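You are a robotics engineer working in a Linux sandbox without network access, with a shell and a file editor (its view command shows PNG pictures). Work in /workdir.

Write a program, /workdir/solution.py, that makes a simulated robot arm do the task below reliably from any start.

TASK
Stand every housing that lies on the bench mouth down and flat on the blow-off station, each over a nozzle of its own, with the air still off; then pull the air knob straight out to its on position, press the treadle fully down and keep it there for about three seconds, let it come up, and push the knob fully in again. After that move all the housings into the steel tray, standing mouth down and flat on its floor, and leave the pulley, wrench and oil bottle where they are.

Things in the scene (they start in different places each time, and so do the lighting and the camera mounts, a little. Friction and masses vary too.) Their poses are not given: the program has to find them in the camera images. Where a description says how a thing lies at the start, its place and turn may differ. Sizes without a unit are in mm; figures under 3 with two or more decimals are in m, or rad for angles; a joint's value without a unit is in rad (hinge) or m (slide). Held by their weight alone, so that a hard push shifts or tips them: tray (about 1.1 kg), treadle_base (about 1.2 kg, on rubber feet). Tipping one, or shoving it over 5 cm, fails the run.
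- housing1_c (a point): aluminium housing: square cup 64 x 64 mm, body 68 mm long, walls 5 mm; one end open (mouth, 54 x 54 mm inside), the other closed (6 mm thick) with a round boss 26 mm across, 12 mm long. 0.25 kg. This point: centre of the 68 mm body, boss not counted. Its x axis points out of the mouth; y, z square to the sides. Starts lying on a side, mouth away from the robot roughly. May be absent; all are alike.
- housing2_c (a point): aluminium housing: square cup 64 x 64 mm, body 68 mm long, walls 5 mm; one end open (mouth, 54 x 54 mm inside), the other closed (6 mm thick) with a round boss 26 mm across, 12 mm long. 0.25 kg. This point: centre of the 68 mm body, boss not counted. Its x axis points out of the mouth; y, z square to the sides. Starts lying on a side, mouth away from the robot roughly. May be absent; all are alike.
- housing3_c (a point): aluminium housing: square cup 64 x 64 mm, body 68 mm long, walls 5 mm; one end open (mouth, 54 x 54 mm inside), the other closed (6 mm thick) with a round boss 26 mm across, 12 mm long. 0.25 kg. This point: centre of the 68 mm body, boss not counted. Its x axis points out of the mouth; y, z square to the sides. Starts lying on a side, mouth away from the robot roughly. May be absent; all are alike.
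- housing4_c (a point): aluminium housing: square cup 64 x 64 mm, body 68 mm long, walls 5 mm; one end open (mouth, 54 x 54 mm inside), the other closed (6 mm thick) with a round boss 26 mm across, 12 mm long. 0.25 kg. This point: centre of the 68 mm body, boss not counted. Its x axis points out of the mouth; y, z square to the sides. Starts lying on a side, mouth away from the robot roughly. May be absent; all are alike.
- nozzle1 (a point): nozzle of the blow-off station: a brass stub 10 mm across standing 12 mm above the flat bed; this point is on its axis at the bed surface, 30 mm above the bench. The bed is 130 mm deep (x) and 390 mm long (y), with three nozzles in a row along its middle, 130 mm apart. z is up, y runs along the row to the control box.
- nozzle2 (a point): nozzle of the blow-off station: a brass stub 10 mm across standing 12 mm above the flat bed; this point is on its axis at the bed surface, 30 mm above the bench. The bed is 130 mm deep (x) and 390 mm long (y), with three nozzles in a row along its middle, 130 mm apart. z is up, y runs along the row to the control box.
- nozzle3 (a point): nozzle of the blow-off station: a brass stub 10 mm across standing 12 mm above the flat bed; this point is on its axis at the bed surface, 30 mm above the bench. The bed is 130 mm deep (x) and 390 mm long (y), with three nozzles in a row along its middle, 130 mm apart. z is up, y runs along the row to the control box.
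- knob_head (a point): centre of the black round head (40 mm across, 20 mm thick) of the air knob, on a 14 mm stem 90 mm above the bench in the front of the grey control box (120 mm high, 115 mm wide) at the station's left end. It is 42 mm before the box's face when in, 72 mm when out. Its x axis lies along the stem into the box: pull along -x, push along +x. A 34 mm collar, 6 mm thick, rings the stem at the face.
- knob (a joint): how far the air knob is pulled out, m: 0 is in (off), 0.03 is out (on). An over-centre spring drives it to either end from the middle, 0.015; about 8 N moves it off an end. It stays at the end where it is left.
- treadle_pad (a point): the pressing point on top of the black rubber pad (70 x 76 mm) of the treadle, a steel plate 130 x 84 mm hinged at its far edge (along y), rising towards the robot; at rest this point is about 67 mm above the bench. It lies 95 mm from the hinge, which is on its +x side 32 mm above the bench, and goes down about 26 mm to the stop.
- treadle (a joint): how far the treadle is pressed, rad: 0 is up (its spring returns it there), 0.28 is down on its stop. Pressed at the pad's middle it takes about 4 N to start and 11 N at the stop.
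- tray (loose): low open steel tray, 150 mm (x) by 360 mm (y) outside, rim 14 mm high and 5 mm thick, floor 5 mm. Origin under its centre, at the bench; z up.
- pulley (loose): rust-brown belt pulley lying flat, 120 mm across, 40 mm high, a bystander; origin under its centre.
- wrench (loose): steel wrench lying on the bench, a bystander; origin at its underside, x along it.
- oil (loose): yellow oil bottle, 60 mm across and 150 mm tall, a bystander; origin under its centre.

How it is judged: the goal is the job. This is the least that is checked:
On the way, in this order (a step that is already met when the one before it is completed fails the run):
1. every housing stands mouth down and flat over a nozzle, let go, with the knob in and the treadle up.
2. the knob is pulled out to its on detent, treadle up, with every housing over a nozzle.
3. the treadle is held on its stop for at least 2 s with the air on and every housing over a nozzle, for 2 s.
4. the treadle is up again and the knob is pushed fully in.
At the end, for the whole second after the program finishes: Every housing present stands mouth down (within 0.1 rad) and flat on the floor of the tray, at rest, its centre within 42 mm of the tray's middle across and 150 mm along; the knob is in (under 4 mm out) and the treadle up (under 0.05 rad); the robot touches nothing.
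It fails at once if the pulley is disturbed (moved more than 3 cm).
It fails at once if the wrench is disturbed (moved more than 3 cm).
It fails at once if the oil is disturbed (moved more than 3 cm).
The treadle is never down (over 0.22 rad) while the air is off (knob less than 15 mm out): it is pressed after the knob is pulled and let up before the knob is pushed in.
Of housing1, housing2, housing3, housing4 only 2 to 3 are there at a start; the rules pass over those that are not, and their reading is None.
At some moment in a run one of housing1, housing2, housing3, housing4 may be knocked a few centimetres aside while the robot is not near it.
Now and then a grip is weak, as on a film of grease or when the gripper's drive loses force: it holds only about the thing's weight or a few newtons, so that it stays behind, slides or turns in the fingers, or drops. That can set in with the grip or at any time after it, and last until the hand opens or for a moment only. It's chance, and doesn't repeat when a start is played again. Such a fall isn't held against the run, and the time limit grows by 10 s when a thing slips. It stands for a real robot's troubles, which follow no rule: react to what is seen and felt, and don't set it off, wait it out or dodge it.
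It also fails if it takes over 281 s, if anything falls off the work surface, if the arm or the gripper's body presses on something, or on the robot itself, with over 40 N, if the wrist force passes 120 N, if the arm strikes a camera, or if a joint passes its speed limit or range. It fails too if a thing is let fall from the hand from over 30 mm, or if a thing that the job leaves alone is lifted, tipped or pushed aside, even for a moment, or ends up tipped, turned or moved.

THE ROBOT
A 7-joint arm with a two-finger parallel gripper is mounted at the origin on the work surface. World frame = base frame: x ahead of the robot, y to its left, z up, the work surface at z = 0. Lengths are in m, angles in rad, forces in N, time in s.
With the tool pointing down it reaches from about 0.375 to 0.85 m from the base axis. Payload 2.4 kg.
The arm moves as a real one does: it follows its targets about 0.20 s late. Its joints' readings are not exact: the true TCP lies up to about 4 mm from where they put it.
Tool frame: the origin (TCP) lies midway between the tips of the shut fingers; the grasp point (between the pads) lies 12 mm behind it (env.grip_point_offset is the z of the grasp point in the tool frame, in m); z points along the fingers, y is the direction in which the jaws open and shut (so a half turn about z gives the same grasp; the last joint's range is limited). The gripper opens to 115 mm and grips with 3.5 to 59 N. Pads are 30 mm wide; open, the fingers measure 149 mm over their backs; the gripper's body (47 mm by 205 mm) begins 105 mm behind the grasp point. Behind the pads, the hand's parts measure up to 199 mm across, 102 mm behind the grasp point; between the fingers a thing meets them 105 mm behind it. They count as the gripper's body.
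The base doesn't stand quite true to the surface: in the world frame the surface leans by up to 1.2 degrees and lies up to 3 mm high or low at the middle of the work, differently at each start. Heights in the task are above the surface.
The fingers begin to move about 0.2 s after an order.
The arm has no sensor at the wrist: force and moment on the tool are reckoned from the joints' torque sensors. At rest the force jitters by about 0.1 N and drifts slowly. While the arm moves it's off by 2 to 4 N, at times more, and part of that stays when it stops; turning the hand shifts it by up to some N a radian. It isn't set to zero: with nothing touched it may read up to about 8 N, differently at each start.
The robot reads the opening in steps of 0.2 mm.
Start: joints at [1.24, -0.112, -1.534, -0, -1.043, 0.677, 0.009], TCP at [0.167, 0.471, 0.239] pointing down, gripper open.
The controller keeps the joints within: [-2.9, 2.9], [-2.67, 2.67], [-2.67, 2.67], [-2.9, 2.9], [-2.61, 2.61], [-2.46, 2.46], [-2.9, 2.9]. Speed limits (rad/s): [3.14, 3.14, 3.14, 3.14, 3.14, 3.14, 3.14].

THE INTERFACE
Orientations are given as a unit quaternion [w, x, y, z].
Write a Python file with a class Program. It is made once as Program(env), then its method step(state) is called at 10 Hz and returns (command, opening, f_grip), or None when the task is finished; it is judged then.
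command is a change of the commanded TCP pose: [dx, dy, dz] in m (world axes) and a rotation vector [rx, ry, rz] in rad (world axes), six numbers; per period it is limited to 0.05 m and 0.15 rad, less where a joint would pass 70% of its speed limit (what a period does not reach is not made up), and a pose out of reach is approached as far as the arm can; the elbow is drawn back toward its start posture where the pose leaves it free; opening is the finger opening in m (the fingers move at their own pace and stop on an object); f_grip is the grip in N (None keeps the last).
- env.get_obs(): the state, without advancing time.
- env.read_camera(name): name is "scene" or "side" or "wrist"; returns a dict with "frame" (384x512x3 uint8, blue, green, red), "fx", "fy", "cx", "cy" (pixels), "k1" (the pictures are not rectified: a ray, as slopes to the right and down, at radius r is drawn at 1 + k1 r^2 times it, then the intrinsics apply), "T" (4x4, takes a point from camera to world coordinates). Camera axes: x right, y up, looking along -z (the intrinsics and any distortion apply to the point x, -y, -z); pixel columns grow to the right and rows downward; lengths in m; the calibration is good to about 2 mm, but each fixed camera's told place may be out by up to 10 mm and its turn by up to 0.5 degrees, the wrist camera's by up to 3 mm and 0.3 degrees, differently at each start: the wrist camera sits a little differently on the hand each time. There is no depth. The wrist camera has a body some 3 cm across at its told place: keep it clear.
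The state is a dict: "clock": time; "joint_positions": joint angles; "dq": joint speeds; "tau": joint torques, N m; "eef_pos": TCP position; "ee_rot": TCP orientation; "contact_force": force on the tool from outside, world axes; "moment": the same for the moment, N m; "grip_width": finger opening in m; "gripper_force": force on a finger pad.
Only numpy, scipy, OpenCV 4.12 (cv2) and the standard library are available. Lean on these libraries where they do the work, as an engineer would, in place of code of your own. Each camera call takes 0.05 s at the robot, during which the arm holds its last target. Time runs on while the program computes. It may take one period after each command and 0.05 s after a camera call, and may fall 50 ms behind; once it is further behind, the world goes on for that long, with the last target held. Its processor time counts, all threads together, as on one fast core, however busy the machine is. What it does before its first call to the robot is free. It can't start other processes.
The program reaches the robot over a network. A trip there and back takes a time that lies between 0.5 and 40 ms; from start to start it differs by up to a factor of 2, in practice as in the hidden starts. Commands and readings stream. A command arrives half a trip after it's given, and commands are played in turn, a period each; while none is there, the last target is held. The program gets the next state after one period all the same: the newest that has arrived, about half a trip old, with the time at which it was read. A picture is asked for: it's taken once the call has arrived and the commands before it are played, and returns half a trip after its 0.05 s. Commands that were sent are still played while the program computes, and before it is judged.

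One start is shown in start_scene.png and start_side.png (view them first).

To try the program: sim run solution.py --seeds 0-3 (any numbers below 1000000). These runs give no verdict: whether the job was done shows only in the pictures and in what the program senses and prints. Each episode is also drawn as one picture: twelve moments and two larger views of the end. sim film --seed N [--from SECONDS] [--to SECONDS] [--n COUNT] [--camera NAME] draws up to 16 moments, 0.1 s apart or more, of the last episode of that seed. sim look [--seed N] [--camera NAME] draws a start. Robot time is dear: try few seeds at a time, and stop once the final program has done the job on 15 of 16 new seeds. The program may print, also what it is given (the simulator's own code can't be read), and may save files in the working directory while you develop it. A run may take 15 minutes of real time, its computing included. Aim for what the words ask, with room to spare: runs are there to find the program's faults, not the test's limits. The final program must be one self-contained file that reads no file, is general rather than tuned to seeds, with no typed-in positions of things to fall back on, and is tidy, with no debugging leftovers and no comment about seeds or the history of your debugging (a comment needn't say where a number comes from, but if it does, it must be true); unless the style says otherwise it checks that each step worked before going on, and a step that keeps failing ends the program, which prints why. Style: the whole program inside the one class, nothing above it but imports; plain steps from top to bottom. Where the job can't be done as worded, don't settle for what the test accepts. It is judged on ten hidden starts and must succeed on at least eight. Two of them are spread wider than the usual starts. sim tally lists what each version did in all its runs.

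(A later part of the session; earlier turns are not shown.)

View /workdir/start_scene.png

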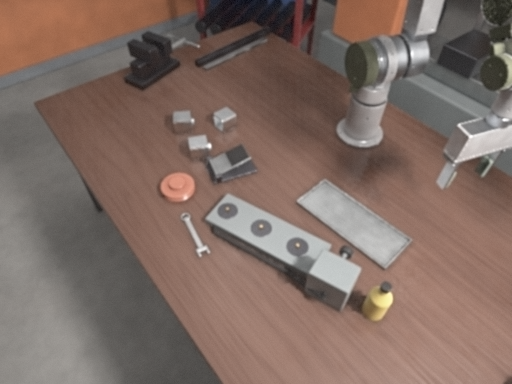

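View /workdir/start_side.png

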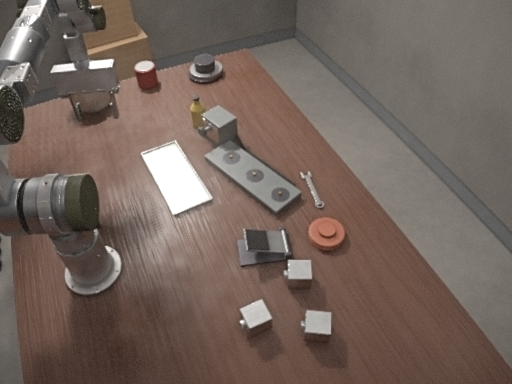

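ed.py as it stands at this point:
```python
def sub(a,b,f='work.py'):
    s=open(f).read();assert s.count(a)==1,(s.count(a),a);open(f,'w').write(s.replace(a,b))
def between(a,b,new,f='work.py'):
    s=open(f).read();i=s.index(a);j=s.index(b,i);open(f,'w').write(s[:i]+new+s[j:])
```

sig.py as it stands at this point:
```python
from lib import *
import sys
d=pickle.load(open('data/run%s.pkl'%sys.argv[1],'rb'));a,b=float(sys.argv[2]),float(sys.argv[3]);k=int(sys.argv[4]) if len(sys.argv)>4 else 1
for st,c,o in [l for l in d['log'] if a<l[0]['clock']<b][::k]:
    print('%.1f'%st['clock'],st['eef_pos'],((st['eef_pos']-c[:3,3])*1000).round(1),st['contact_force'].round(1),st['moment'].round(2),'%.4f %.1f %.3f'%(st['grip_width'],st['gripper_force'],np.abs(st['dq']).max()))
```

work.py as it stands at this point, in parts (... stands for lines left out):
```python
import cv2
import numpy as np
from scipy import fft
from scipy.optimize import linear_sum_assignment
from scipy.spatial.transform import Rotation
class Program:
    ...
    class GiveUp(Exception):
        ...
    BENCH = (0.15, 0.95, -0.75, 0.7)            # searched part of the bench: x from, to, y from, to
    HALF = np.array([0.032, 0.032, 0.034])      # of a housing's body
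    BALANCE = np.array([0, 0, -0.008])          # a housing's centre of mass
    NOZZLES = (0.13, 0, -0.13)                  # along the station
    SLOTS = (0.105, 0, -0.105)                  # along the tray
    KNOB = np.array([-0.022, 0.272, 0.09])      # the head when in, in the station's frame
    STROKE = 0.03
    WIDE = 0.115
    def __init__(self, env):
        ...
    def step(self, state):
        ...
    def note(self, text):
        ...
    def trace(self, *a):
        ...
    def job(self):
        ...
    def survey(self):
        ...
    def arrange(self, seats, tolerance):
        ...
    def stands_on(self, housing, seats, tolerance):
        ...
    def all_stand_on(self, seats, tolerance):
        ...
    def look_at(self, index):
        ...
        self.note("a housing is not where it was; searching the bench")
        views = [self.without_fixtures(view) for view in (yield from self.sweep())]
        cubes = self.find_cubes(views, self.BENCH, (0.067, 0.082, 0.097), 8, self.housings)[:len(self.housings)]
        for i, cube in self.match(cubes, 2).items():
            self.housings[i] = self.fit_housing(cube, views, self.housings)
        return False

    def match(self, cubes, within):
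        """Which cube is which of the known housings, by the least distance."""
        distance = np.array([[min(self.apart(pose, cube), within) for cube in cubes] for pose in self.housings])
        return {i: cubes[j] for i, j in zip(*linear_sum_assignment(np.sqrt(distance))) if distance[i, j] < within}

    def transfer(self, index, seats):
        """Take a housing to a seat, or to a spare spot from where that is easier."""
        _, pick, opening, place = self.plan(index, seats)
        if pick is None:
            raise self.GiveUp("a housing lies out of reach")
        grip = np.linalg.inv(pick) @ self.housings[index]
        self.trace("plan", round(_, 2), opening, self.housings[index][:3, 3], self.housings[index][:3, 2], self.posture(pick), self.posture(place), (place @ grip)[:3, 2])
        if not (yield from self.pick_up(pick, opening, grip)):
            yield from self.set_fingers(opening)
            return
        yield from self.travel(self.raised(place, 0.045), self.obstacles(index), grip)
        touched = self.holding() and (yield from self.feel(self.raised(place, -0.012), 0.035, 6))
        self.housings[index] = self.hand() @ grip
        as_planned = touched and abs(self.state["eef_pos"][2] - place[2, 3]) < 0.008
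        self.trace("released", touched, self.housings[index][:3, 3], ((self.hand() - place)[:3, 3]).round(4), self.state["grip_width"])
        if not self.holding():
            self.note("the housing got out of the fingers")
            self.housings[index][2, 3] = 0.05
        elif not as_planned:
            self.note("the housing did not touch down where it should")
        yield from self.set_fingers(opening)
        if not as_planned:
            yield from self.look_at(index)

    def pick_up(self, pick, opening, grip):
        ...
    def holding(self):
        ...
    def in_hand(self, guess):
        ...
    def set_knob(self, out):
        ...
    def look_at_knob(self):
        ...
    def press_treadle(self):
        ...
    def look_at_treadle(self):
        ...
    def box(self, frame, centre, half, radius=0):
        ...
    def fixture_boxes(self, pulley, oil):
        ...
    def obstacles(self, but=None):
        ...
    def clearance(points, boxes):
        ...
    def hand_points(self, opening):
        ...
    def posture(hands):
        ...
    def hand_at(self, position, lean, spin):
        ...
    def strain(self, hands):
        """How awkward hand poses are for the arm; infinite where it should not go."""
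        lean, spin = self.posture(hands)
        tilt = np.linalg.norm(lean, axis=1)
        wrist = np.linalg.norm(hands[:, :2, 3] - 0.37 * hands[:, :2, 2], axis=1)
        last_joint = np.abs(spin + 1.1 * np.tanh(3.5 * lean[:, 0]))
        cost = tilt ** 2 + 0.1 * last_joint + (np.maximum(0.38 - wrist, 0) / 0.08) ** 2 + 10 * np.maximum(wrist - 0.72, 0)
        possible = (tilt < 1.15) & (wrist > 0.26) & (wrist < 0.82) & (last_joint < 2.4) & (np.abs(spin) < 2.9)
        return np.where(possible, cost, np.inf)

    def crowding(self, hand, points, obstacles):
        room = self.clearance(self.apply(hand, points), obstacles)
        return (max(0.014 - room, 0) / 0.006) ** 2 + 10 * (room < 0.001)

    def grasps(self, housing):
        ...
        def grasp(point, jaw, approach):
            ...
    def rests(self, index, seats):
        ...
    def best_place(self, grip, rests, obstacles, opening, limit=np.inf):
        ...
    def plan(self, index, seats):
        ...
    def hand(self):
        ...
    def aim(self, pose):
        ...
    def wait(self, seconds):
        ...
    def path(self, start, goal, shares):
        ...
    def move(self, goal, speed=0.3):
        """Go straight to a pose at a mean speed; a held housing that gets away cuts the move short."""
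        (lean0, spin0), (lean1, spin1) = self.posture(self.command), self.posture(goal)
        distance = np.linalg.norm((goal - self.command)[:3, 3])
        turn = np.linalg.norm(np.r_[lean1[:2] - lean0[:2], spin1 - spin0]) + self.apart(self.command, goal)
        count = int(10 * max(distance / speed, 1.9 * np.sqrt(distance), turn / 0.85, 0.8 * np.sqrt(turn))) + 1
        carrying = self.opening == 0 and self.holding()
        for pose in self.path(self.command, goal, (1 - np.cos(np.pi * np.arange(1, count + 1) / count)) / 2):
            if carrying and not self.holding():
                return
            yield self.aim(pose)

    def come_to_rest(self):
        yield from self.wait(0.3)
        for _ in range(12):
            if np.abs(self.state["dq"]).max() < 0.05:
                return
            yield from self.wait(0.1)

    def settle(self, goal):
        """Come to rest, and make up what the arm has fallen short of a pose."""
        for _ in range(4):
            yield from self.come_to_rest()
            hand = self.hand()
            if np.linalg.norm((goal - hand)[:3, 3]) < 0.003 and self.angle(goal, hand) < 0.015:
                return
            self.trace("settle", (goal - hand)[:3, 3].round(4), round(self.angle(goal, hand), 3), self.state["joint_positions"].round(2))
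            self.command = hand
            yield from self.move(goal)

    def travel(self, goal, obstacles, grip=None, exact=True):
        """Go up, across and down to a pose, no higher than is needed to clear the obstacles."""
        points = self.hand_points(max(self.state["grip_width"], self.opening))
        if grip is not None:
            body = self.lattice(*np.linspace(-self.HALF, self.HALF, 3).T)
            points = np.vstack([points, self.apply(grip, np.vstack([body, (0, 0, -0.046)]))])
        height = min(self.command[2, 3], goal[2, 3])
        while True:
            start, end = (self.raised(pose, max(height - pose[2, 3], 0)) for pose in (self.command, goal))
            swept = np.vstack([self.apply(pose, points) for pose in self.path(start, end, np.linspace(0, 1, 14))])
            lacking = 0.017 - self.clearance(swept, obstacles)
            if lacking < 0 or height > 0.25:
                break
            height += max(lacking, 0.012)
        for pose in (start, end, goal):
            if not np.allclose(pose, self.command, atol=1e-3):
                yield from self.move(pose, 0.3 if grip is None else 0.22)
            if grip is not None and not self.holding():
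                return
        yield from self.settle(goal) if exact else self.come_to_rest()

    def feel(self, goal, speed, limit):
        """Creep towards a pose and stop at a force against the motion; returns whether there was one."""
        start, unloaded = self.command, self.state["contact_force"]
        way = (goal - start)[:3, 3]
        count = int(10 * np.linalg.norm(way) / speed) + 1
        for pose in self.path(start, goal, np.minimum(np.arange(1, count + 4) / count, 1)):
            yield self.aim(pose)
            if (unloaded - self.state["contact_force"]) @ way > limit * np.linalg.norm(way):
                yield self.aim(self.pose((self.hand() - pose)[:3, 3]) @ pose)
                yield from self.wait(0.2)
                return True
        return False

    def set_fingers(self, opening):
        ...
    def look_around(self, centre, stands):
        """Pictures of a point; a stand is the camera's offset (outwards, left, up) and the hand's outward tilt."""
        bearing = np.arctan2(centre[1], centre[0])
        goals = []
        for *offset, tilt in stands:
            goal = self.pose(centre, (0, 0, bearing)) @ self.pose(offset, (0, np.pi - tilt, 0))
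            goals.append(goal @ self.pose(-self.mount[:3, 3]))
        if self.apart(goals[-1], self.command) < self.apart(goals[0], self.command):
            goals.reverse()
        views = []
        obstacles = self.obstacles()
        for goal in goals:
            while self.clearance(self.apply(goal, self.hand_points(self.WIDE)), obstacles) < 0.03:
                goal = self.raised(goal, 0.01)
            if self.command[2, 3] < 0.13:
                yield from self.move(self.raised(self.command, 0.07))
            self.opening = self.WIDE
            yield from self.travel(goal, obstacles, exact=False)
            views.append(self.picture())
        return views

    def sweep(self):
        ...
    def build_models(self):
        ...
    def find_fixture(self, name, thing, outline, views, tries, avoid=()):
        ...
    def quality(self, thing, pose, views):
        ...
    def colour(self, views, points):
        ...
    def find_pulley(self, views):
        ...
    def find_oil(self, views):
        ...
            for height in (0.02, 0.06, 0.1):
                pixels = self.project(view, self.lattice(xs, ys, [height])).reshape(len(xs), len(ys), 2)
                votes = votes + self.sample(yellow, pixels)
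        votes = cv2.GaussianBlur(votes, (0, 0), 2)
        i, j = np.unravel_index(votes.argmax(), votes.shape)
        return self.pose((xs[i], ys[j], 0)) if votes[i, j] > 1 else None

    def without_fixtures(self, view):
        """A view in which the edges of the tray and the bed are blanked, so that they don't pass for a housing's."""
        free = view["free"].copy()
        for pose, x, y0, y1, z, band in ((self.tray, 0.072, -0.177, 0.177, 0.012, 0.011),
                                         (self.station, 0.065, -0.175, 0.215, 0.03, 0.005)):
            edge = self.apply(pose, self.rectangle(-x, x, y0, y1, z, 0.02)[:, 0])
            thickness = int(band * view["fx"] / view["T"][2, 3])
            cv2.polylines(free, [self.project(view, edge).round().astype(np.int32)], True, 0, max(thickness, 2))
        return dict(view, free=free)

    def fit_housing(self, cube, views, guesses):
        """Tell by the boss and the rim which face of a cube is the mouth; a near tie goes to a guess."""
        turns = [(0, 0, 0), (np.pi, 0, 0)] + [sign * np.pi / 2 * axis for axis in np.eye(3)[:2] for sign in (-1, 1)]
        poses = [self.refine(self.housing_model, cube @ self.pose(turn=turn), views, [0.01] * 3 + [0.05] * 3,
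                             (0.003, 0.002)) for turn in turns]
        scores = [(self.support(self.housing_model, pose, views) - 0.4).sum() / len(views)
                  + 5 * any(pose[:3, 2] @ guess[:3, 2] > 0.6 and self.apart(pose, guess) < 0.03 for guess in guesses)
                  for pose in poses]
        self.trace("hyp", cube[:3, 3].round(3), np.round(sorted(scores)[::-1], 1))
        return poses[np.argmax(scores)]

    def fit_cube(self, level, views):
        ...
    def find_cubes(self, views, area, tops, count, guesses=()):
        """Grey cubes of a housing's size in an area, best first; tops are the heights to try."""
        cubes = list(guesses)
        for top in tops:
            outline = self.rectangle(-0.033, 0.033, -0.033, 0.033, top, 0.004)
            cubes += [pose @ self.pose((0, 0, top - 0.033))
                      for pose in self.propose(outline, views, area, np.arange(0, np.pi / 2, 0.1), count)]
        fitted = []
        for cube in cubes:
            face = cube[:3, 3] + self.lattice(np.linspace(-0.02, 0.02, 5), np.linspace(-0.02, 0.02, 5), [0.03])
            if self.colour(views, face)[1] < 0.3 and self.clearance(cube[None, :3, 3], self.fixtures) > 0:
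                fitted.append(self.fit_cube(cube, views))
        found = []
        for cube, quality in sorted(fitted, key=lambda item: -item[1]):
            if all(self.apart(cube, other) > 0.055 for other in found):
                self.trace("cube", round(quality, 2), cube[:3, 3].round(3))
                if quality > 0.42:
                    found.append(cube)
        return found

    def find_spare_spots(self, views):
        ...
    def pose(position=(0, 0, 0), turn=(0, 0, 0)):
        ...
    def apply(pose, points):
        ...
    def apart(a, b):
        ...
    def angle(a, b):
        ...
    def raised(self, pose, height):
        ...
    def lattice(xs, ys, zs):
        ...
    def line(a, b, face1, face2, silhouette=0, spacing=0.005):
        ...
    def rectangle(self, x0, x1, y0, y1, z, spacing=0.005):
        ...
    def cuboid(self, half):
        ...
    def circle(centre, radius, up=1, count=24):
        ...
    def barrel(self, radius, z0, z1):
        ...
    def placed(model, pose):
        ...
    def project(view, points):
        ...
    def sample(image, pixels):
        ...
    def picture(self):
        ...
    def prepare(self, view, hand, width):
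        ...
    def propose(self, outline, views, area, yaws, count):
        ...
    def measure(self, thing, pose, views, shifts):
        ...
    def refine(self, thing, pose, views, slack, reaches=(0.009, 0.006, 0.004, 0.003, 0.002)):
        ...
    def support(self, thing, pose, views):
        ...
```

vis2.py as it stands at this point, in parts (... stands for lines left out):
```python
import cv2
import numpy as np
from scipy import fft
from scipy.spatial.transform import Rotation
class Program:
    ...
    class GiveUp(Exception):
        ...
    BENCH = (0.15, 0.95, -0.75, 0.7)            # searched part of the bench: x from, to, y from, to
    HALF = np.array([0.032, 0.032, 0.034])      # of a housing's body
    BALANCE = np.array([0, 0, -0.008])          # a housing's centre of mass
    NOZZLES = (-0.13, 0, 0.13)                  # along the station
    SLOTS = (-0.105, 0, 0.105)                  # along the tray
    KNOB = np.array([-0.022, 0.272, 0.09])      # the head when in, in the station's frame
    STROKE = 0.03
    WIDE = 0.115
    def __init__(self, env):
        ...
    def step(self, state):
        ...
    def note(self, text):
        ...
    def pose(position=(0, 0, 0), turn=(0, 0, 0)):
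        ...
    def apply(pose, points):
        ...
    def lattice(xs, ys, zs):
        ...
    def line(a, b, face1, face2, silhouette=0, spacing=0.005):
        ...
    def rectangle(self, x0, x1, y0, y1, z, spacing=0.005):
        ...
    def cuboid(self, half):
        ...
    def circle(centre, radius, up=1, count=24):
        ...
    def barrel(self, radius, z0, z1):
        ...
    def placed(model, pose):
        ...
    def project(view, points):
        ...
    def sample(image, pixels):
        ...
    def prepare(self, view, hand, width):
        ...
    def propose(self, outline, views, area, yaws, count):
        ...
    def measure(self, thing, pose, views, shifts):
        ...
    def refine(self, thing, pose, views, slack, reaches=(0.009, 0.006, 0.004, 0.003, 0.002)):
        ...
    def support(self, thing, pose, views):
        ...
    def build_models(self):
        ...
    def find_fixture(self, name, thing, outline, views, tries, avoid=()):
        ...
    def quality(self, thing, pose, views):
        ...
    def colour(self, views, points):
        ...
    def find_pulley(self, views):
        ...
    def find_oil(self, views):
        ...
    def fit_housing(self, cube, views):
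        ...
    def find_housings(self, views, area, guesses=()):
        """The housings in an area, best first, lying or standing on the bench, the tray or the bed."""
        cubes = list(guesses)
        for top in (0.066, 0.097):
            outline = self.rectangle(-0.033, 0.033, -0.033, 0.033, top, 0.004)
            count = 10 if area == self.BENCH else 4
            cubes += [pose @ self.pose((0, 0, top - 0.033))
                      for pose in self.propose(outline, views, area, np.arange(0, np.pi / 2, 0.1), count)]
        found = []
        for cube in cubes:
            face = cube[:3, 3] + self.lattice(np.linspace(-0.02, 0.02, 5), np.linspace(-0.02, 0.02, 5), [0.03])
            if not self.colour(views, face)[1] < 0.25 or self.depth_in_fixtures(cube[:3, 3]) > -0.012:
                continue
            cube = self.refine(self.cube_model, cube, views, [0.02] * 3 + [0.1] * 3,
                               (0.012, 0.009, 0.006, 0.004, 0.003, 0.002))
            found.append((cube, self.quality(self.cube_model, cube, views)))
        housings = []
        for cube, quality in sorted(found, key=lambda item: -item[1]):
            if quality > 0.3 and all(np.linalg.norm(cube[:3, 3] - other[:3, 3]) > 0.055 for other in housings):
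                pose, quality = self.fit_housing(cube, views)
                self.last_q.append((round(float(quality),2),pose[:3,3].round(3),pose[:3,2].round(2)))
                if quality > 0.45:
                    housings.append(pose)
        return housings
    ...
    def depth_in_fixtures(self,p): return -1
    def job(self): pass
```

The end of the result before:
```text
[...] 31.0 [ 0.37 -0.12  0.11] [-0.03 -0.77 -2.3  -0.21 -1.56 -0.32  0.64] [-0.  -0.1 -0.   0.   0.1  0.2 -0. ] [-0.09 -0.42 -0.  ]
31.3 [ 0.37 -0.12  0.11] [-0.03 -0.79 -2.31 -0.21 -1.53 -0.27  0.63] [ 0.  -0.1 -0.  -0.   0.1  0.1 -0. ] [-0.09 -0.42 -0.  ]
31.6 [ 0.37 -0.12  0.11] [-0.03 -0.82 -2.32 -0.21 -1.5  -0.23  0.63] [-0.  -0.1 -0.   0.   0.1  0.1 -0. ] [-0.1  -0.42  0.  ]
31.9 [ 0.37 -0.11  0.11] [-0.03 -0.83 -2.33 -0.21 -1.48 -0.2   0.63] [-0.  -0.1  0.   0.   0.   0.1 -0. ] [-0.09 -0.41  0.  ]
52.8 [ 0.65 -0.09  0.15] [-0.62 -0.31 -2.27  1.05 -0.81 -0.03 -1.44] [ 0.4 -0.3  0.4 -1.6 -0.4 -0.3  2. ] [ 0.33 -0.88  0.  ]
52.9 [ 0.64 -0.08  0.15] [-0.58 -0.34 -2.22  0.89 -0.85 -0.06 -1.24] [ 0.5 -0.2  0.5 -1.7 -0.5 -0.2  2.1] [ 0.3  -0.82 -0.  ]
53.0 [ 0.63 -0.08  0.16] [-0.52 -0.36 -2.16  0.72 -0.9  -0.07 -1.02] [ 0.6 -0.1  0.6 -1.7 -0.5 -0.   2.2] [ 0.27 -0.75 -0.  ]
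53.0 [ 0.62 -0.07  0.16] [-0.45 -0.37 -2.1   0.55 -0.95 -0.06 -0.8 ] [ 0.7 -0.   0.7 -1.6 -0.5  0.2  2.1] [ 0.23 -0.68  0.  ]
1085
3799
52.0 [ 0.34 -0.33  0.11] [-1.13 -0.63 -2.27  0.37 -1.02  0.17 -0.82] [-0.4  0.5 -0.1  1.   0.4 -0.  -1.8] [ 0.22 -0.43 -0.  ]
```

```bash
cd /workdir; python3 - <<'E'
from ed import *
between("        cost = tilt ** 2","        return np.where(possible",'''        elbow_room = wrist - 0.15 - 0.2 * tilt
        cost = tilt ** 2 + 0.1 * last_joint + (np.maximum(0.12 - elbow_room, 0) / 0.08) ** 2 + 10 * np.maximum(wrist - 0.72, 0)
        possible = ((tilt < 1.15) & (elbow_room > 0) & (wrist > 0.255) & (wrist < 0.82)
                    & (last_joint < 2.4) & (np.abs(spin) < 2.9))
''')
sub('''        room = self.clearance(self.apply(hand, points), obstacles)
''','''        """The cost of a hand pose's nearness to obstacles; the body and the camera want more room than the fingers."""
        fingers = points[:, 2] > -0.11
        room = min(self.clearance(self.apply(hand, points[fingers]), obstacles),
                   self.clearance(self.apply(hand, points[~fingers]), obstacles) - 0.008)
''')
between("        turn = np.linalg.norm(np.r_[lean1","    def come_to_rest",'''        lean = np.linalg.norm((lean1 - lean0) * (2, 1, 0)) * (0.6 + max(np.linalg.norm(lean0), np.linalg.norm(lean1)))
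        turn = abs(spin1 - spin0) + self.apart(self.command, goal) + 0.7 * lean
        count = int(10 * max(distance / speed, 1.9 * np.sqrt(distance), turn / 0.95, 0.8 * np.sqrt(turn))) + 1
        carrying, fastest = self.opening == 0 and self.holding(), 0
        for pose in self.path(self.command, goal, (1 - np.cos(np.pi * np.arange(1, count + 1) / count)) / 2):
            if carrying and not self.holding():
                return
            yield self.aim(pose)
            fastest = max(fastest, np.abs(self.state["dq"]).max())
        if fastest > 1.9:       # near a joint's speed limit the controller drops part of a command
            self.trace("fast", fastest)
            yield from self.settle(goal)

''')
between("    def settle(","    def travel(",'''    def settle(self, goal, tolerance=0.003):
        """Come to rest, and make up what the arm has fallen short of a pose."""
        for tries_left in (2, 1, 0):
            yield from self.come_to_rest()
            hand = self.hand()
            if np.linalg.norm((goal - hand)[:3, 3]) < tolerance and self.angle(goal, hand) < 5 * tolerance:
                return
            self.trace("settle", (goal - hand)[:3, 3].round(4), round(self.angle(goal, hand), 3), self.state["joint_positions"].round(2))
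            self.command = hand
            if tries_left:
                yield from self.move(goal)

''')
sub("grip=None, exact=True)","grip=None, tolerance=0.0035)")
sub("yield from self.settle(goal) if exact else self.come_to_rest()","yield from self.settle(goal, tolerance)")
sub("exact=False","tolerance=0.015")
sub('''                yield self.aim(self.pose((self.hand() - pose)[:3, 3]) @ pose)
''','''                ahead = (pose - self.hand())[:3, 3] @ way + 0.001
                yield self.aim(self.pose(-ahead * way) @ pose)
''')
sub('''        way = (goal - start)[:3, 3]
        count = int(10 * np.linalg.norm(way) / speed) + 1
''','''        length = np.linalg.norm((goal - start)[:3, 3])
        way, count = (goal - start)[:3, 3] / length, int(10 * length / speed) + 1
''')
sub("@ way > limit * np.linalg.norm(way):","@ way > limit:")
sub("-0.012), 0.035, 6))","-0.012), 0.028, 5.5))")
sub("self.raised(place, 0.045)","self.raised(place, 0.04)")
between("        bearing = np.arctan2(centre[1], centre[0])\n        goals","        if self.apart(goals[-1]",'''        bearing, radius = np.arctan2(centre[1], centre[0]), np.hypot(*centre[:2])
        goals = []
        for out, left, up, tilt in stands:
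            reach = np.clip(radius + out, 0.37, 0.86)
            camera = self.pose(turn=(0, 0, bearing)) @ self.pose((reach, left, centre[2] + up),
                                                                 (0, np.pi - min(tilt, 4 * (reach - 0.33)), 0))
            goals.append(camera @ self.pose(-self.mount[:3, 3]))
''')
between("    def without_fixtures","    def fit_housing",'''    def without_fixtures(self, view):
        """A view with the edges of the tray, the bed and the treadle blanked, so that they don't pass for a housing's."""
        free, plate = view["free"].copy(), self.treadle @ self.pose((0, 0, 0.067), (0, 0.3, 0))
        for pose, extent, band in ((self.tray, (-0.072, 0.072, -0.177, 0.177, 0.012), 0.011),
                                   (self.station, (-0.065, 0.065, -0.175, 0.215, 0.03), 0.005),
                                   (plate, (-0.036, 0.035, -0.04, 0.04, -0.002), 0.008),
                                   (plate, (0.035, 0.095, -0.042, 0.042, -0.004), 0.008)):
            edge = self.project(view, self.apply(pose, self.rectangle(*extent, 0.01)[:, 0]))
            thickness = max(int(band * view["fx"] / view["T"][2, 3]), 2)
            cv2.polylines(free, [edge.round().astype(np.int32)], True, 0, thickness)
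        return dict(view, free=free)

''')
sub("if quality > 0.42:","if quality > 0.45:")
between("    def match(self","    def transfer",'''    def match(self, cubes, within):
        """Which cube is which of the known housings: by the least distance, and the better fitting cubes first."""
        distance = np.array([[min(self.apart(pose, cube), within) for cube in cubes] for pose in self.housings])
        cost = np.sqrt(distance) + 0.04 * np.arange(len(cubes)) * (distance < within)
        return {i: cubes[j] for i, j in zip(*linear_sum_assignment(cost)) if distance[i, j] < within}

''')
E
cat > inject.py <<'E'


_Dev = Program
class Program(_Dev):
    """lets go during chosen carries, to try the recovery"""
    n=0; t0=None; was=False
    def travel(s,goal,obst,grip=None,**k):
        if grip is not None:
            s.n+=1
            rng=np.random.default_rng(int(s.station[0,3]*1e6)+s.n)
            if s.n in DROPS: s.t0=s.state['clock']+rng.uniform(.4,3.6); s.trace('INJECT',s.t0)
        yield from super().travel(goal,obst,grip,**k)
    def step(s,st):
        r=super().step(st)
        if r is not None and s.t0 and s.t0<st['clock']<s.t0+.45: r=(r[0],0.0665,3.5)
        return r
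DROPS=(1,)
E
mv data/run* old/; cat work.py hooks.py inject.py > dev_drop.py; sim run dev_drop.py --seeds 5-6;  grep -hv " hyp \| cube 0.[0-3]\|knob\|check" data/run*.txt | cut -c1-230
```

```text
seed 5: ran (182.06 s, 4.23 s of it while the program computed)
  peaks (forces smoothed over 0.04 s; joint_speed as a share of its limit): {'wrist_N': 33.08, 'joint_speed': 0.52}
  printed:
       8.9 s  found 3 housings
      93.8 s  every housing stands over a nozzle
     104.2 s  the air is on
     119.4 s  the treadle was held on its stop for 3 s and is up again
     132.3 s  the air is off
     180.6 s  every housing stands in the tray
    log 4658
seed 6: ran (142.4 s, 3.11 s of it while the program computed)
  peaks (forces smoothed over 0.04 s; joint_speed as a share of its limit): {'wrist_N': 36.84, 'joint_speed': 0.47}
  printed:
       8.8 s  found 2 housings
      70.0 s  every housing stands over a nozzle
      80.6 s  the air is on
      96.0 s  the treadle was held on its stop for 3 s and is up again
     109.1 s  the air is off
     141.0 s  every housing stands in the tray
    log 8296
seed 5 drawn, picture: /workdir/pics/film_34_5.png
seed 6 drawn, picture: /workdir/pics/film_34_6.png
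2 run
   6.5 [5] cube 0.74 [ 0.45  -0.222  0.021]
   6.5 [5] cube 0.65 [ 0.566 -0.364  0.021]
   6.5 [5] cube 0.63 [ 0.529 -0.499  0.02 ]
   8.9 [5] NOTE found 3 housings
  13.6 [8] cube 0.74 [ 0.531 -0.495  0.021]
  13.6 [8] cube 0.69 [ 0.568 -0.36   0.023]
  13.6 [8] plan 2.91 0.09 [ 0.531 -0.495  0.022] [ 0.851 -0.524 -0.001] (array([ 0.149, -0.77 , -0.   ]), array(0.202)) (array([ 0.792, -0.052, -0.   ]), array(-1.63)) [ 0.003  0.009 -1.   ]
  18.5 [10] inhand [ 0.001 -0.    -0.   ] 0.001 0.64 0.67 [-0. -0. -0.] 0.001
  18.5 [10] INJECT 20.876813984445818
  25.9 [10] released True [0.676 0.149 0.066] [0.    0.001 0.004] 0.065037
  34.4 [13] cube 0.71 [ 0.567 -0.36   0.023]
  34.4 [13] plan 3.05 0.09 [ 0.567 -0.36   0.024] [ 0.726 -0.687  0.003] (array([-0.145, -0.775,  0.   ]), array(-0.195)) (array([ 0.787, -0.109,  0.   ]), array(-1.705)) [ 0.003  0.009 -1.   ]
  39.4 [15] inhand [ 0.001 -0.    -0.001] 0.001 0.65 0.63 [-0.001 -0.    -0.   ] 0.001
  46.6 [15] released True [0.695 0.02  0.058] [ 0.     0.    -0.003] 0.06389600000000001
  55.0 [18] cube 0.81 [ 0.448 -0.221  0.026]
  55.0 [18] plan 3.34 0.09 [ 0.449 -0.221  0.026] [ 1.    -0.025  0.01 ] (array([ 0.247, -0.474, -0.   ]), array(0.427)) (array([ 1.025, -0.255,  0.   ]), array(-1.815)) [ 0.003  0.009 -1.   ]
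  59.6 [20] inhand [ 0.    -0.001 -0.   ] 0.0 0.75 0.73 [-0. -0. -0.] 0.0
  67.1 [20] released True [ 0.713 -0.108  0.055] [ 0.     0.001 -0.004] 0.06389600000000001
  78.4 [25] cube 0.74 [0.7   0.014 0.062]
  78.4 [25] cube 0.72 [ 0.726 -0.133  0.061]
  82.1 [28] cube 0.73 [0.7   0.014 0.061]
  82.1 [28] cube 0.73 [ 0.726 -0.133  0.061]
  82.1 [28] plan 0.11 0.09 [ 0.726 -0.133  0.06 ] [ 0.003 -0.    -1.   ] (array([-0.02 , -0.132, -0.   ]), array(-0.156)) (array([ 0.047, -0.127, -0.   ]), array(0.291)) [ 0.003  0.009 -1.   ]
  86.9 [30] inhand [ 0.001 -0.001  0.   ] 0.002 0.7 0.64 [-0.002 -0.     0.001] 0.001
  90.0 [30] released True [ 0.716 -0.109  0.061] [ 0.003 -0.001  0.002] 0.06389600000000001
  93.8 [32] NOTE every housing stands over a nozzle
 104.2 [36] NOTE the air is on
 109.3 [40] tre 0.91 [ 0.    -0.001  0.004]
 115.8 [40] treadle 27.685111806103194 0.04233592681781473 0.05249481673840573
 119.4 [42] tre 0.91 [-0.    -0.     0.002]
 119.4 [42] NOTE the treadle was held on its stop for 3 s and is up again
 132.3 [48] NOTE the air is off
 136.5 [51] cube 0.72 [ 0.715 -0.112  0.061]
 136.5 [51] cube 0.69 [0.699 0.014 0.063]
 136.5 [51] cube 0.64 [0.681 0.15  0.063]
 136.5 [51] plan 0.08 0.09 [0.699 0.014 0.062] [ 0.004  0.007 -1.   ] (array([ 0.007, -0.004, -0.   ]), array(-0.149)) (array([ 0.003, -0.01 , -0.   ]), array(-0.709)) [ 0.006  0.008 -1.   ]
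 141.1 [53] inhand [ 0.002 -0.001  0.   ] 0.001 0.74 0.68 [ 0.    -0.     0.001] 0.002
 146.6 [53] released True [0.444 0.336 0.043] [0.003 0.002 0.003] 0.06389600000000001
 151.9 [56] cube 0.66 [0.679 0.15  0.065]
 151.9 [56] cube 0.41 [0.706 0.086 0.065]
 151.9 [56] plan 0.11 0.09 [0.68  0.15  0.064] [ 0.004  0.003 -1.   ] (array([ 0.003, -0.004, -0.   ]), array(0.012)) (array([ 0.005, -0.009, -0.   ]), array(1.024)) [ 0.006  0.008 -1.   ]
 156.8 [58] inhand [ 0.001 -0.001  0.001] 0.002 0.7 0.64 [0. 0. 0.] 0.001
 160.8 [58] released True [0.438 0.23  0.041] [0.002 0.001 0.002] 0.06389600000000001
 167.1 [61] cube 0.74 [ 0.717 -0.112  0.061]
 167.1 [61] plan 0.19 0.09 [ 0.717 -0.112  0.06 ] [ 0.006 -0.001 -1.   ] (array([ 0.   , -0.006, -0.   ]), array(0.305)) (array([ 0.006, -0.008,  0.   ]), array(1.226)) [ 0.006  0.008 -1.   ]
 171.7 [63] inhand [-0.    -0.001  0.001] 0.002 0.68 0.69 [ 0.    -0.     0.001] 0.002
 176.2 [63] released True [0.433 0.126 0.04 ] [0.004 0.001 0.002] 0.06389600000000001
 180.6 [65] NOTE every housing stands in the tray
   6.6 [5] cube 0.7 [ 0.61  -0.299  0.033]
   6.6 [5] cube 0.69 [ 0.476 -0.107  0.035]
   6.6 [5] cube 0 [0.594 0.528 0.032]
   8.8 [5] NOTE found 2 housings
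  13.6 [8] cube 0.72 [ 0.607 -0.294  0.035]
  13.6 [8] plan 1.57 0.09 [ 0.607 -0.294  0.035] [ 0.953  0.303 -0.009] (array([ 0.667, -0.619,  0.   ]), array(-2.426)) (array([ 0.023, -0.651, -0.   ]), array(0.025)) [-0.004  0.005 -1.   ]
  21.6 [10] inhand [-0.001 -0.     0.001] 0.001 0.65 0.65 [0.    0.    0.001] 0.001
  21.6 [10] INJECT 24.33791034260288
  29.0 [10] released True [0.604 0.178 0.075] [0.005 0.002 0.007] 0.065363
  34.8 [13] cube 0.74 [ 0.491 -0.062  0.038]
  34.8 [13] cube 0 [ 0.538 -0.02   0.064]
  34.8 [13] plan 12.19 0.09 [ 0.491 -0.063  0.037] [0.94  0.34  0.029] (array([0.076, 0.006, 0.   ]), array(-1.093)) (array([-0., -0., -0.]), array(-1.047)) [0.963 0.27  0.   ]
  40.2 [15] inhand [ 0.002 -0.001 -0.   ] 0.002 0.51 0.56 [-0. -0.  0.] 0.002
  44.1 [15] released True [ 0.563 -0.145  0.038] [ 0.001 -0.001  0.006] 0.067971
  50.7 [18] cube 0.73 [ 0.56  -0.145  0.036]
  50.7 [18] plan 1.6 0.09 [ 0.561 -0.145  0.036] [ 0.965  0.263 -0.019] (array([ 0.357, -0.529,  0.   ]), array(0.5)) (array([ 0.918,  0.082, -0.   ]), array(-1.486)) [-0.004  0.005 -1.   ]
  56.4 [20] inhand [ 0.001 -0.     0.   ] 0.002 0.59 0.61 [ 0. -0.  0.] 0.002
  63.2 [20] released True [0.638 0.054 0.064] [-0.     0.001 -0.004] 0.06454800000000001
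  70.0 [22] NOTE every housing stands over a nozzle
  80.6 [26] NOTE the air is on
  85.7 [30] tre 0.92 [0.    0.    0.003]
  92.4 [30] treadle 28.18705399708346 0.041124210531682075 0.0536401861210004
  96.0 [32] tre 0.92 [0.    0.    0.001]
  96.0 [32] NOTE the treadle was held on its stop for 3 s and is up again
 109.1 [38] NOTE the air is off
 113.2 [41] cube 0.67 [0.606 0.175 0.069]
 113.2 [41] cube 0.64 [0.638 0.054 0.068]
 113.2 [41] plan 0.06 0.09 [0.606 0.175 0.068] [-0.008  0.001 -1.   ] (array([0.003, 0.008, 0.   ]), array(-0.008)) (array([ 0.   ,  0.017, -0.   ]), array(-0.632)) [-0.013 -0.011 -1.   ]
 117.9 [43] inhand [ 0.    -0.001  0.   ] 0.002 0.48 0.56 [ 0.001 -0.     0.001] 0.001
 122.2 [43] released True [0.359 0.306 0.048] [0.001 0.001 0.003] 0.06389600000000001
 127.6 [46] cube 0.67 [0.64  0.054 0.069]
 127.6 [46] plan 0.12 0.09 [0.64  0.054 0.068] [-0.007  0.001 -1.   ] (array([-0.016,  0.137, -0.   ]), array(0.139)) (array([-0.123,  0.07 ,  0.   ]), array(1.148)) [-0.013 -0.011 -1.   ]
 132.2 [48] inhand [ 0.    -0.001  0.001] 0.002 0.47 0.54 [-0. -0.  0.] 0.001
 136.7 [48] released True [0.366 0.2   0.048] [0.001 0.    0.002] 0.06389600000000001
 141.0 [50] NOTE every housing stands in the tray
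```

```bash
cd /workdir; python3 sig.py 4658 20.7 22; sed -i 's/0.0665,3.5/0.08,3.5/' inject.py; mv data/run* old/; cat work.py hooks.py inject.py > dev_drop.py; sim run dev_drop.py --seeds 7-8;  grep -hv " hyp \| cube 0.[0-3]\|knob\|check" data/run*.txt | cut -c1-230
```

```text
20.8 [ 0.5683 -0.3416  0.1424] [-14.3 -70.    4.2] [-0.4 -4.4 -2.5] [-1.11  1.16 -0.74] 0.0641 39.7 0.518
20.9 [ 0.5731 -0.3208  0.1421] [-14.8 -72.1   4. ] [-0.9 -6.7 -1.9] [-1.96  1.25 -1.22] 0.0641 39.7 0.551
21.0 [ 0.5783 -0.2997  0.1422] [-15.  -74.2   4. ] [-1.1 -5.6 -1.4] [-1.9   1.22 -1.01] 0.0641 39.7 0.583
21.1 [ 0.5836 -0.2776  0.142 ] [-15.2 -75.7   3.9] [ 2.1 -7.1 -3.1] [-2.14  0.57 -0.66] 0.0641 3.5 0.605
21.2 [ 0.589  -0.255   0.1419] [-15.2 -76.9   3.7] [ 1.  -7.1 -1.7] [-2.58  0.69 -0.84] 0.0641 3.5 0.638
21.3 [ 0.5946 -0.2321  0.1419] [-15.1 -77.7   3.7] [ 1.5 -7.2 -0.7] [-2.92  0.37 -0.8 ] 0.0660 1.5 0.676
21.4 [ 0.6001 -0.2087  0.1416] [-15.1 -77.8   3.4] [ 1.  -5.9 -2.5] [-2.54  0.67 -0.6 ] 0.0665 1.6 0.680
21.5 [ 0.6058 -0.1853  0.1415] [-14.7 -77.7   3.3] [ 1.7 -7.  -2.3] [-2.97  0.28 -0.58] 0.0665 1.5 0.695
21.6 [ 0.6115 -0.1618  0.1413] [-14.3 -77.1   3.2] [ 0.1 -7.7 -3. ] [-3.37  0.84 -0.7 ] 0.0665 1.6 0.707
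21.7 [ 0.6171 -0.1383  0.1411] [-13.9 -76.    2.9] [ 1.5 -7.9 -3.3] [-3.58  0.26 -0.53] 0.0654 38.8 0.718
21.8 [ 0.6227 -0.1151  0.1409] [-13.3 -74.5   2.7] [ 1.1 -7.8 -3.1] [-3.64  0.39 -0.43] 0.0654 38.8 0.718
21.9 [ 0.6282 -0.0922  0.1407] [-12.7 -72.6   2.5] [ 1.9 -8.3 -4.2] [-3.99  0.06 -0.33] 0.0654 38.8 0.717
22.0 [ 0.6335 -0.0698  0.1404] [-12.  -70.3   2.2] [ 1.8 -8.7 -3. ] [-4.18 -0.08 -0.21] 0.0654 38.8 0.711
seed 7: ran (149.63 s, 4.11 s of it while the program computed)
  peaks (forces smoothed over 0.04 s; joint_speed as a share of its limit): {'wrist_N': 41.02, 'joint_speed': 0.47}
  printed:
       8.4 s  found 2 housings
      22.7 s  the housing got out of the fingers
      75.6 s  every housing stands over a nozzle
      86.2 s  the air is on
     101.5 s  the treadle was held on its stop for 3 s and is up again
     115.0 s  the air is off
     148.1 s  every housing stands in the tray
    log 8387
seed 8: ran (191.64 s, 3.62 s of it while the program computed)
  peaks (forces smoothed over 0.04 s; joint_speed as a share of its limit): {'wrist_N': 35.23, 'joint_speed': 0.48}
  printed:
       7.6 s  found 2 housings
      23.9 s  the housing got out of the fingers
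      29.5 s  a housing is not where it was; searching the bench
     119.6 s  every housing stands over a nozzle
     130.2 s  the air is on
     145.4 s  the treadle was held on its stop for 3 s and is up again
     158.3 s  the air is off
     190.2 s  every housing stands in the tray
    log 9350
seed 7 drawn, picture: /workdir/pics/film_36_7.png
seed 8 drawn, picture: /workdir/pics/film_36_8.png
2 run
   6.5 [5] cube 0.8 [ 0.624 -0.344  0.029]
   6.5 [5] cube 0.73 [ 0.488 -0.325  0.028]
   6.5 [5] cube 0 [ 0.609 -0.069  0.032]
   8.4 [5] NOTE found 2 housings
  13.3 [8] cube 0.84 [ 0.489 -0.319  0.029]
  13.3 [8] cube 0.74 [ 0.625 -0.341  0.028]
  13.3 [8] plan 2.05 0.09 [ 0.625 -0.341  0.028] [0.93  0.368 0.017] (array([ 0.421, -0.339,  0.   ]), array(0.877)) (array([ 1.056, -0.08 , -0.   ]), array(-1.626)) [ 0.017  0.013 -1.   ]
  19.4 [10] inhand [ 0.001  0.001 -0.   ] 0.001 0.74 0.73 [-0.  0.  0.] 0.001
  19.4 [10] INJECT 21.688507722991986
  22.7 [10] released False [ 0.618 -0.129  0.116] [ 0.008 -0.198  0.043] 0.053301
  22.7 [10] NOTE the housing got out of the fingers
  29.9 [13] cube 0.81 [ 0.629 -0.155  0.031]
  34.9 [16] cube 0.74 [ 0.49  -0.324  0.027]
  34.9 [16] cube 0.63 [ 0.582 -0.178  0.029]
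  34.9 [16] plan 2.48 0.09 [ 0.489 -0.324  0.027] [0.971 0.24  0.014] (array([ 0.496, -0.449, -0.   ]), array(0.827)) (array([ 0.925, -0.072, -0.   ]), array(-1.626)) [ 0.017  0.013 -1.   ]
  40.5 [18] inhand [ 0.002  0.001 -0.   ] 0.001 0.65 0.67 [ 0.  0. -0.] 0.003
  48.2 [18] released True [0.607 0.069 0.063] [-0.001  0.001 -0.003] 0.06389600000000001
  57.2 [21] cube 0.8 [ 0.58  -0.177  0.031]
  57.2 [21] plan 3.2 0.078 [ 0.58  -0.178  0.031] [0.939 0.343 0.017] (array([ 0.44 , -0.509, -0.   ]), array(0.63)) (array([ 0.92 ,  0.124, -0.   ]), array(-1.415)) [ 0.017  0.013 -1.   ]
  62.3 [23] inhand [ 0.002  0.001 -0.   ] 0.004 0.67 0.7 [0. 0. 0.] 0.004
  69.0 [23] released True [ 0.615 -0.061  0.061] [-0.     0.001 -0.003] 0.064222
  75.6 [25] NOTE every housing stands over a nozzle
  86.2 [29] NOTE the air is on
  91.3 [33] tre 0.91 [ 0.    -0.     0.003]
  97.9 [33] treadle 29.566627409603846 0.04040933456757514 0.053647829651151745
 101.5 [35] tre 0.91 [-0.    -0.     0.001]
 101.5 [35] NOTE the treadle was held on its stop for 3 s and is up again
 115.0 [41] NOTE the air is off
 119.2 [44] cube 0.68 [ 0.616 -0.06   0.066]
 119.2 [44] cube 0.64 [0.61  0.069 0.067]
 119.2 [44] cube 0.45 [0.61  0.004 0.065]
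 119.2 [44] cube 0.42 [0.612 0.004 0.055]
 119.2 [44] plan 0.07 0.09 [0.61  0.069 0.065] [ 0.021  0.01  -1.   ] (array([ 0.016,  0.109, -0.   ]), array(-0.061)) (array([ 0.099,  0.103, -0.   ]), array(-0.769)) [-0.012  0.    -1.   ]
 124.1 [46] inhand [0.001 0.    0.   ] 0.002 0.52 0.52 [0.    0.    0.001] 0.002
 128.7 [46] released True [0.339 0.298 0.042] [0.    0.    0.002] 0.06389600000000001
 134.3 [49] cube 0.7 [ 0.617 -0.06   0.066]
 134.3 [49] plan 0.1 0.09 [ 0.617 -0.061  0.064] [ 0.023  0.005 -1.   ] (array([-0.018,  0.106, -0.   ]), array(0.194)) (array([-0.104,  0.08 , -0.   ]), array(1.005)) [-0.012  0.    -1.   ]
 139.2 [51] inhand [0.001 0.    0.   ] 0.001 0.54 0.55 [0.001 0.    0.001] 0.003
 143.9 [51] released True [0.335 0.192 0.042] [ 0.001 -0.     0.002] 0.06389600000000001
 148.1 [53] NOTE every housing stands in the tray
   6.6 [5] cube 0.73 [ 0.471 -0.449  0.036]
   6.6 [5] cube 0.68 [ 0.561 -0.352  0.033]
   7.6 [5] NOTE found 2 housings
  12.3 [8] cube 0.69 [ 0.477 -0.447  0.034]
  12.3 [8] cube 0.61 [ 0.565 -0.351  0.03 ]
  12.3 [8] plan 1.41 0.09 [ 0.476 -0.447  0.034] [ 1.    -0.029 -0.002] (array([ 0.604, -0.686, -0.   ]), array(-2.415)) (array([ 0.006, -0.658, -0.   ]), array(0.015)) [ 0.004 -0.003 -1.   ]
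  20.1 [10] inhand [-0.     0.001  0.001] 0.003 0.71 0.72 [ 0.    -0.     0.001] 0.002
  20.1 [10] INJECT 22.86007552354552
  23.9 [10] released False [ 0.586 -0.066  0.131] [-0.054 -0.146  0.066] 0.052323
  23.9 [10] NOTE the housing got out of the fingers
  29.5 [13] NOTE a housing is not where it was; searching the bench
  36.7 [18] cube 0.68 [ 0.606 -0.232  0.032]
  36.7 [18] cube 0.58 [ 0.566 -0.285  0.035]
  43.0 [21] cube 0.66 [ 0.608 -0.229  0.03 ]
  43.0 [21] cube 0.62 [ 0.568 -0.282  0.034]
  43.0 [21] plan 12.25 0.09 [ 0.568 -0.283  0.034] [ 0.908 -0.418  0.011] (array([ 0.021, -0.011, -0.   ]), array(-1.539)) (array([-0., -0., -0.]), array(-1.047)) [ 1.    -0.026  0.   ]
  48.9 [23] inhand [0.001 0.    0.   ] 0.002 0.54 0.5 [-0. -0.  0.] 0.002
  52.9 [23] released True [ 0.496 -0.304  0.034] [ 0.001 -0.001  0.002] 0.06780800000000001
  59.5 [26] cube 0.78 [ 0.609 -0.231  0.03 ]
  59.5 [26] cube 0.76 [ 0.495 -0.304  0.033]
  59.5 [26] plan 1.44 0.09 [ 0.495 -0.304  0.033] [ 1.    -0.028 -0.007] (array([ 0.328, -0.558, -0.   ]), array(0.522)) (array([ 0.913, -0.002, -0.   ]), array(-1.569)) [ 0.004 -0.003 -1.   ]
  65.2 [28] inhand [0.001 0.001 0.   ] 0.001 0.62 0.64 [0.    0.    0.001] 0.001
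  72.7 [28] released True [0.639 0.077 0.061] [-0.     0.001 -0.002] 0.06389600000000001
  81.5 [31] cube 0.71 [ 0.607 -0.229  0.032]
  81.5 [31] plan 10.27 0.09 [ 0.608 -0.228  0.033] [-0.912  0.409 -0.002] (array([ 0.003,  0.128, -0.   ]), array(-0.062)) (array([ 0.066, -0.113,  0.   ]), array(-2.612)) [0.997 0.074 0.   ]
  86.1 [33] inhand [ 0.001  0.001 -0.   ] 0.001 0.65 0.64 [ 0.001 -0.     0.   ] 0.003
  92.2 [33] released True [ 0.525 -0.254  0.034] [ 0.002 -0.002  0.002] 0.06389600000000001
 100.3 [36] cube 0.76 [ 0.524 -0.253  0.033]
 100.3 [36] plan 1.6 0.09 [ 0.524 -0.253  0.033] [ 0.997  0.073 -0.006] (array([ 0.332, -0.558, -0.   ]), array(0.521)) (array([ 0.912, -0.06 ,  0.   ]), array(-1.632)) [ 0.004 -0.003 -1.   ]
 105.9 [38] inhand [ 0.001  0.001 -0.   ] 0.001 0.61 0.67 [0. 0. 0.] 0.001
 112.8 [38] released True [ 0.656 -0.052  0.062] [-0.     0.001 -0.003] 0.06389600000000001
 119.6 [40] NOTE every housing stands over a nozzle
 130.2 [44] NOTE the air is on
 135.1 [48] tre 0.92 [0.    0.001 0.002]
 141.8 [48] treadle 27.949612043733556 0.042141512664106894 0.052942791490322785
 145.4 [50] tre 0.92 [0. 0. 0.]
 145.4 [50] NOTE the treadle was held on its stop for 3 s and is up again
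 158.3 [56] NOTE the air is off
 162.5 [59] cube 0.71 [ 0.656 -0.052  0.065]
 162.5 [59] cube 0.64 [0.642 0.076 0.064]
 162.5 [59] cube 0.43 [0.646 0.009 0.066]
 162.5 [59] plan 0.06 0.09 [0.641 0.076 0.062] [ 0.013 -0.009 -1.   ] (array([-0.011, -0.012, -0.   ]), array(0.011)) (array([ 0.009,  0.008, -0.   ]), array(-0.577)) [-0.012  0.003 -1.   ]
 167.4 [61] inhand [0.001 0.001 0.   ] 0.001 0.55 0.59 [0.001 0.    0.   ] 0.002
 171.9 [61] released True [0.374 0.217 0.039] [ 0.003  0.002 -0.001] 0.06389600000000001
 177.3 [64] cube 0.66 [ 0.659 -0.053  0.065]
 177.3 [64] plan 0.09 0.09 [ 0.659 -0.053  0.063] [ 0.027 -0.005 -1.   ] (array([-0.003, -0.027,  0.   ]), array(-0.059)) (array([ 0.006,  0.01 , -0.   ]), array(-0.345)) [-0.012  0.003 -1.   ]
 181.9 [66] inhand [ 0.  0. -0.] 0.002 0.55 0.53 [ 0.001 -0.     0.   ] 0.002
 186.5 [66] released True [0.37  0.112 0.04 ] [0.004 0.001 0.001] 0.06389600000000001
 190.2 [68] NOTE every housing stands in the tray
```

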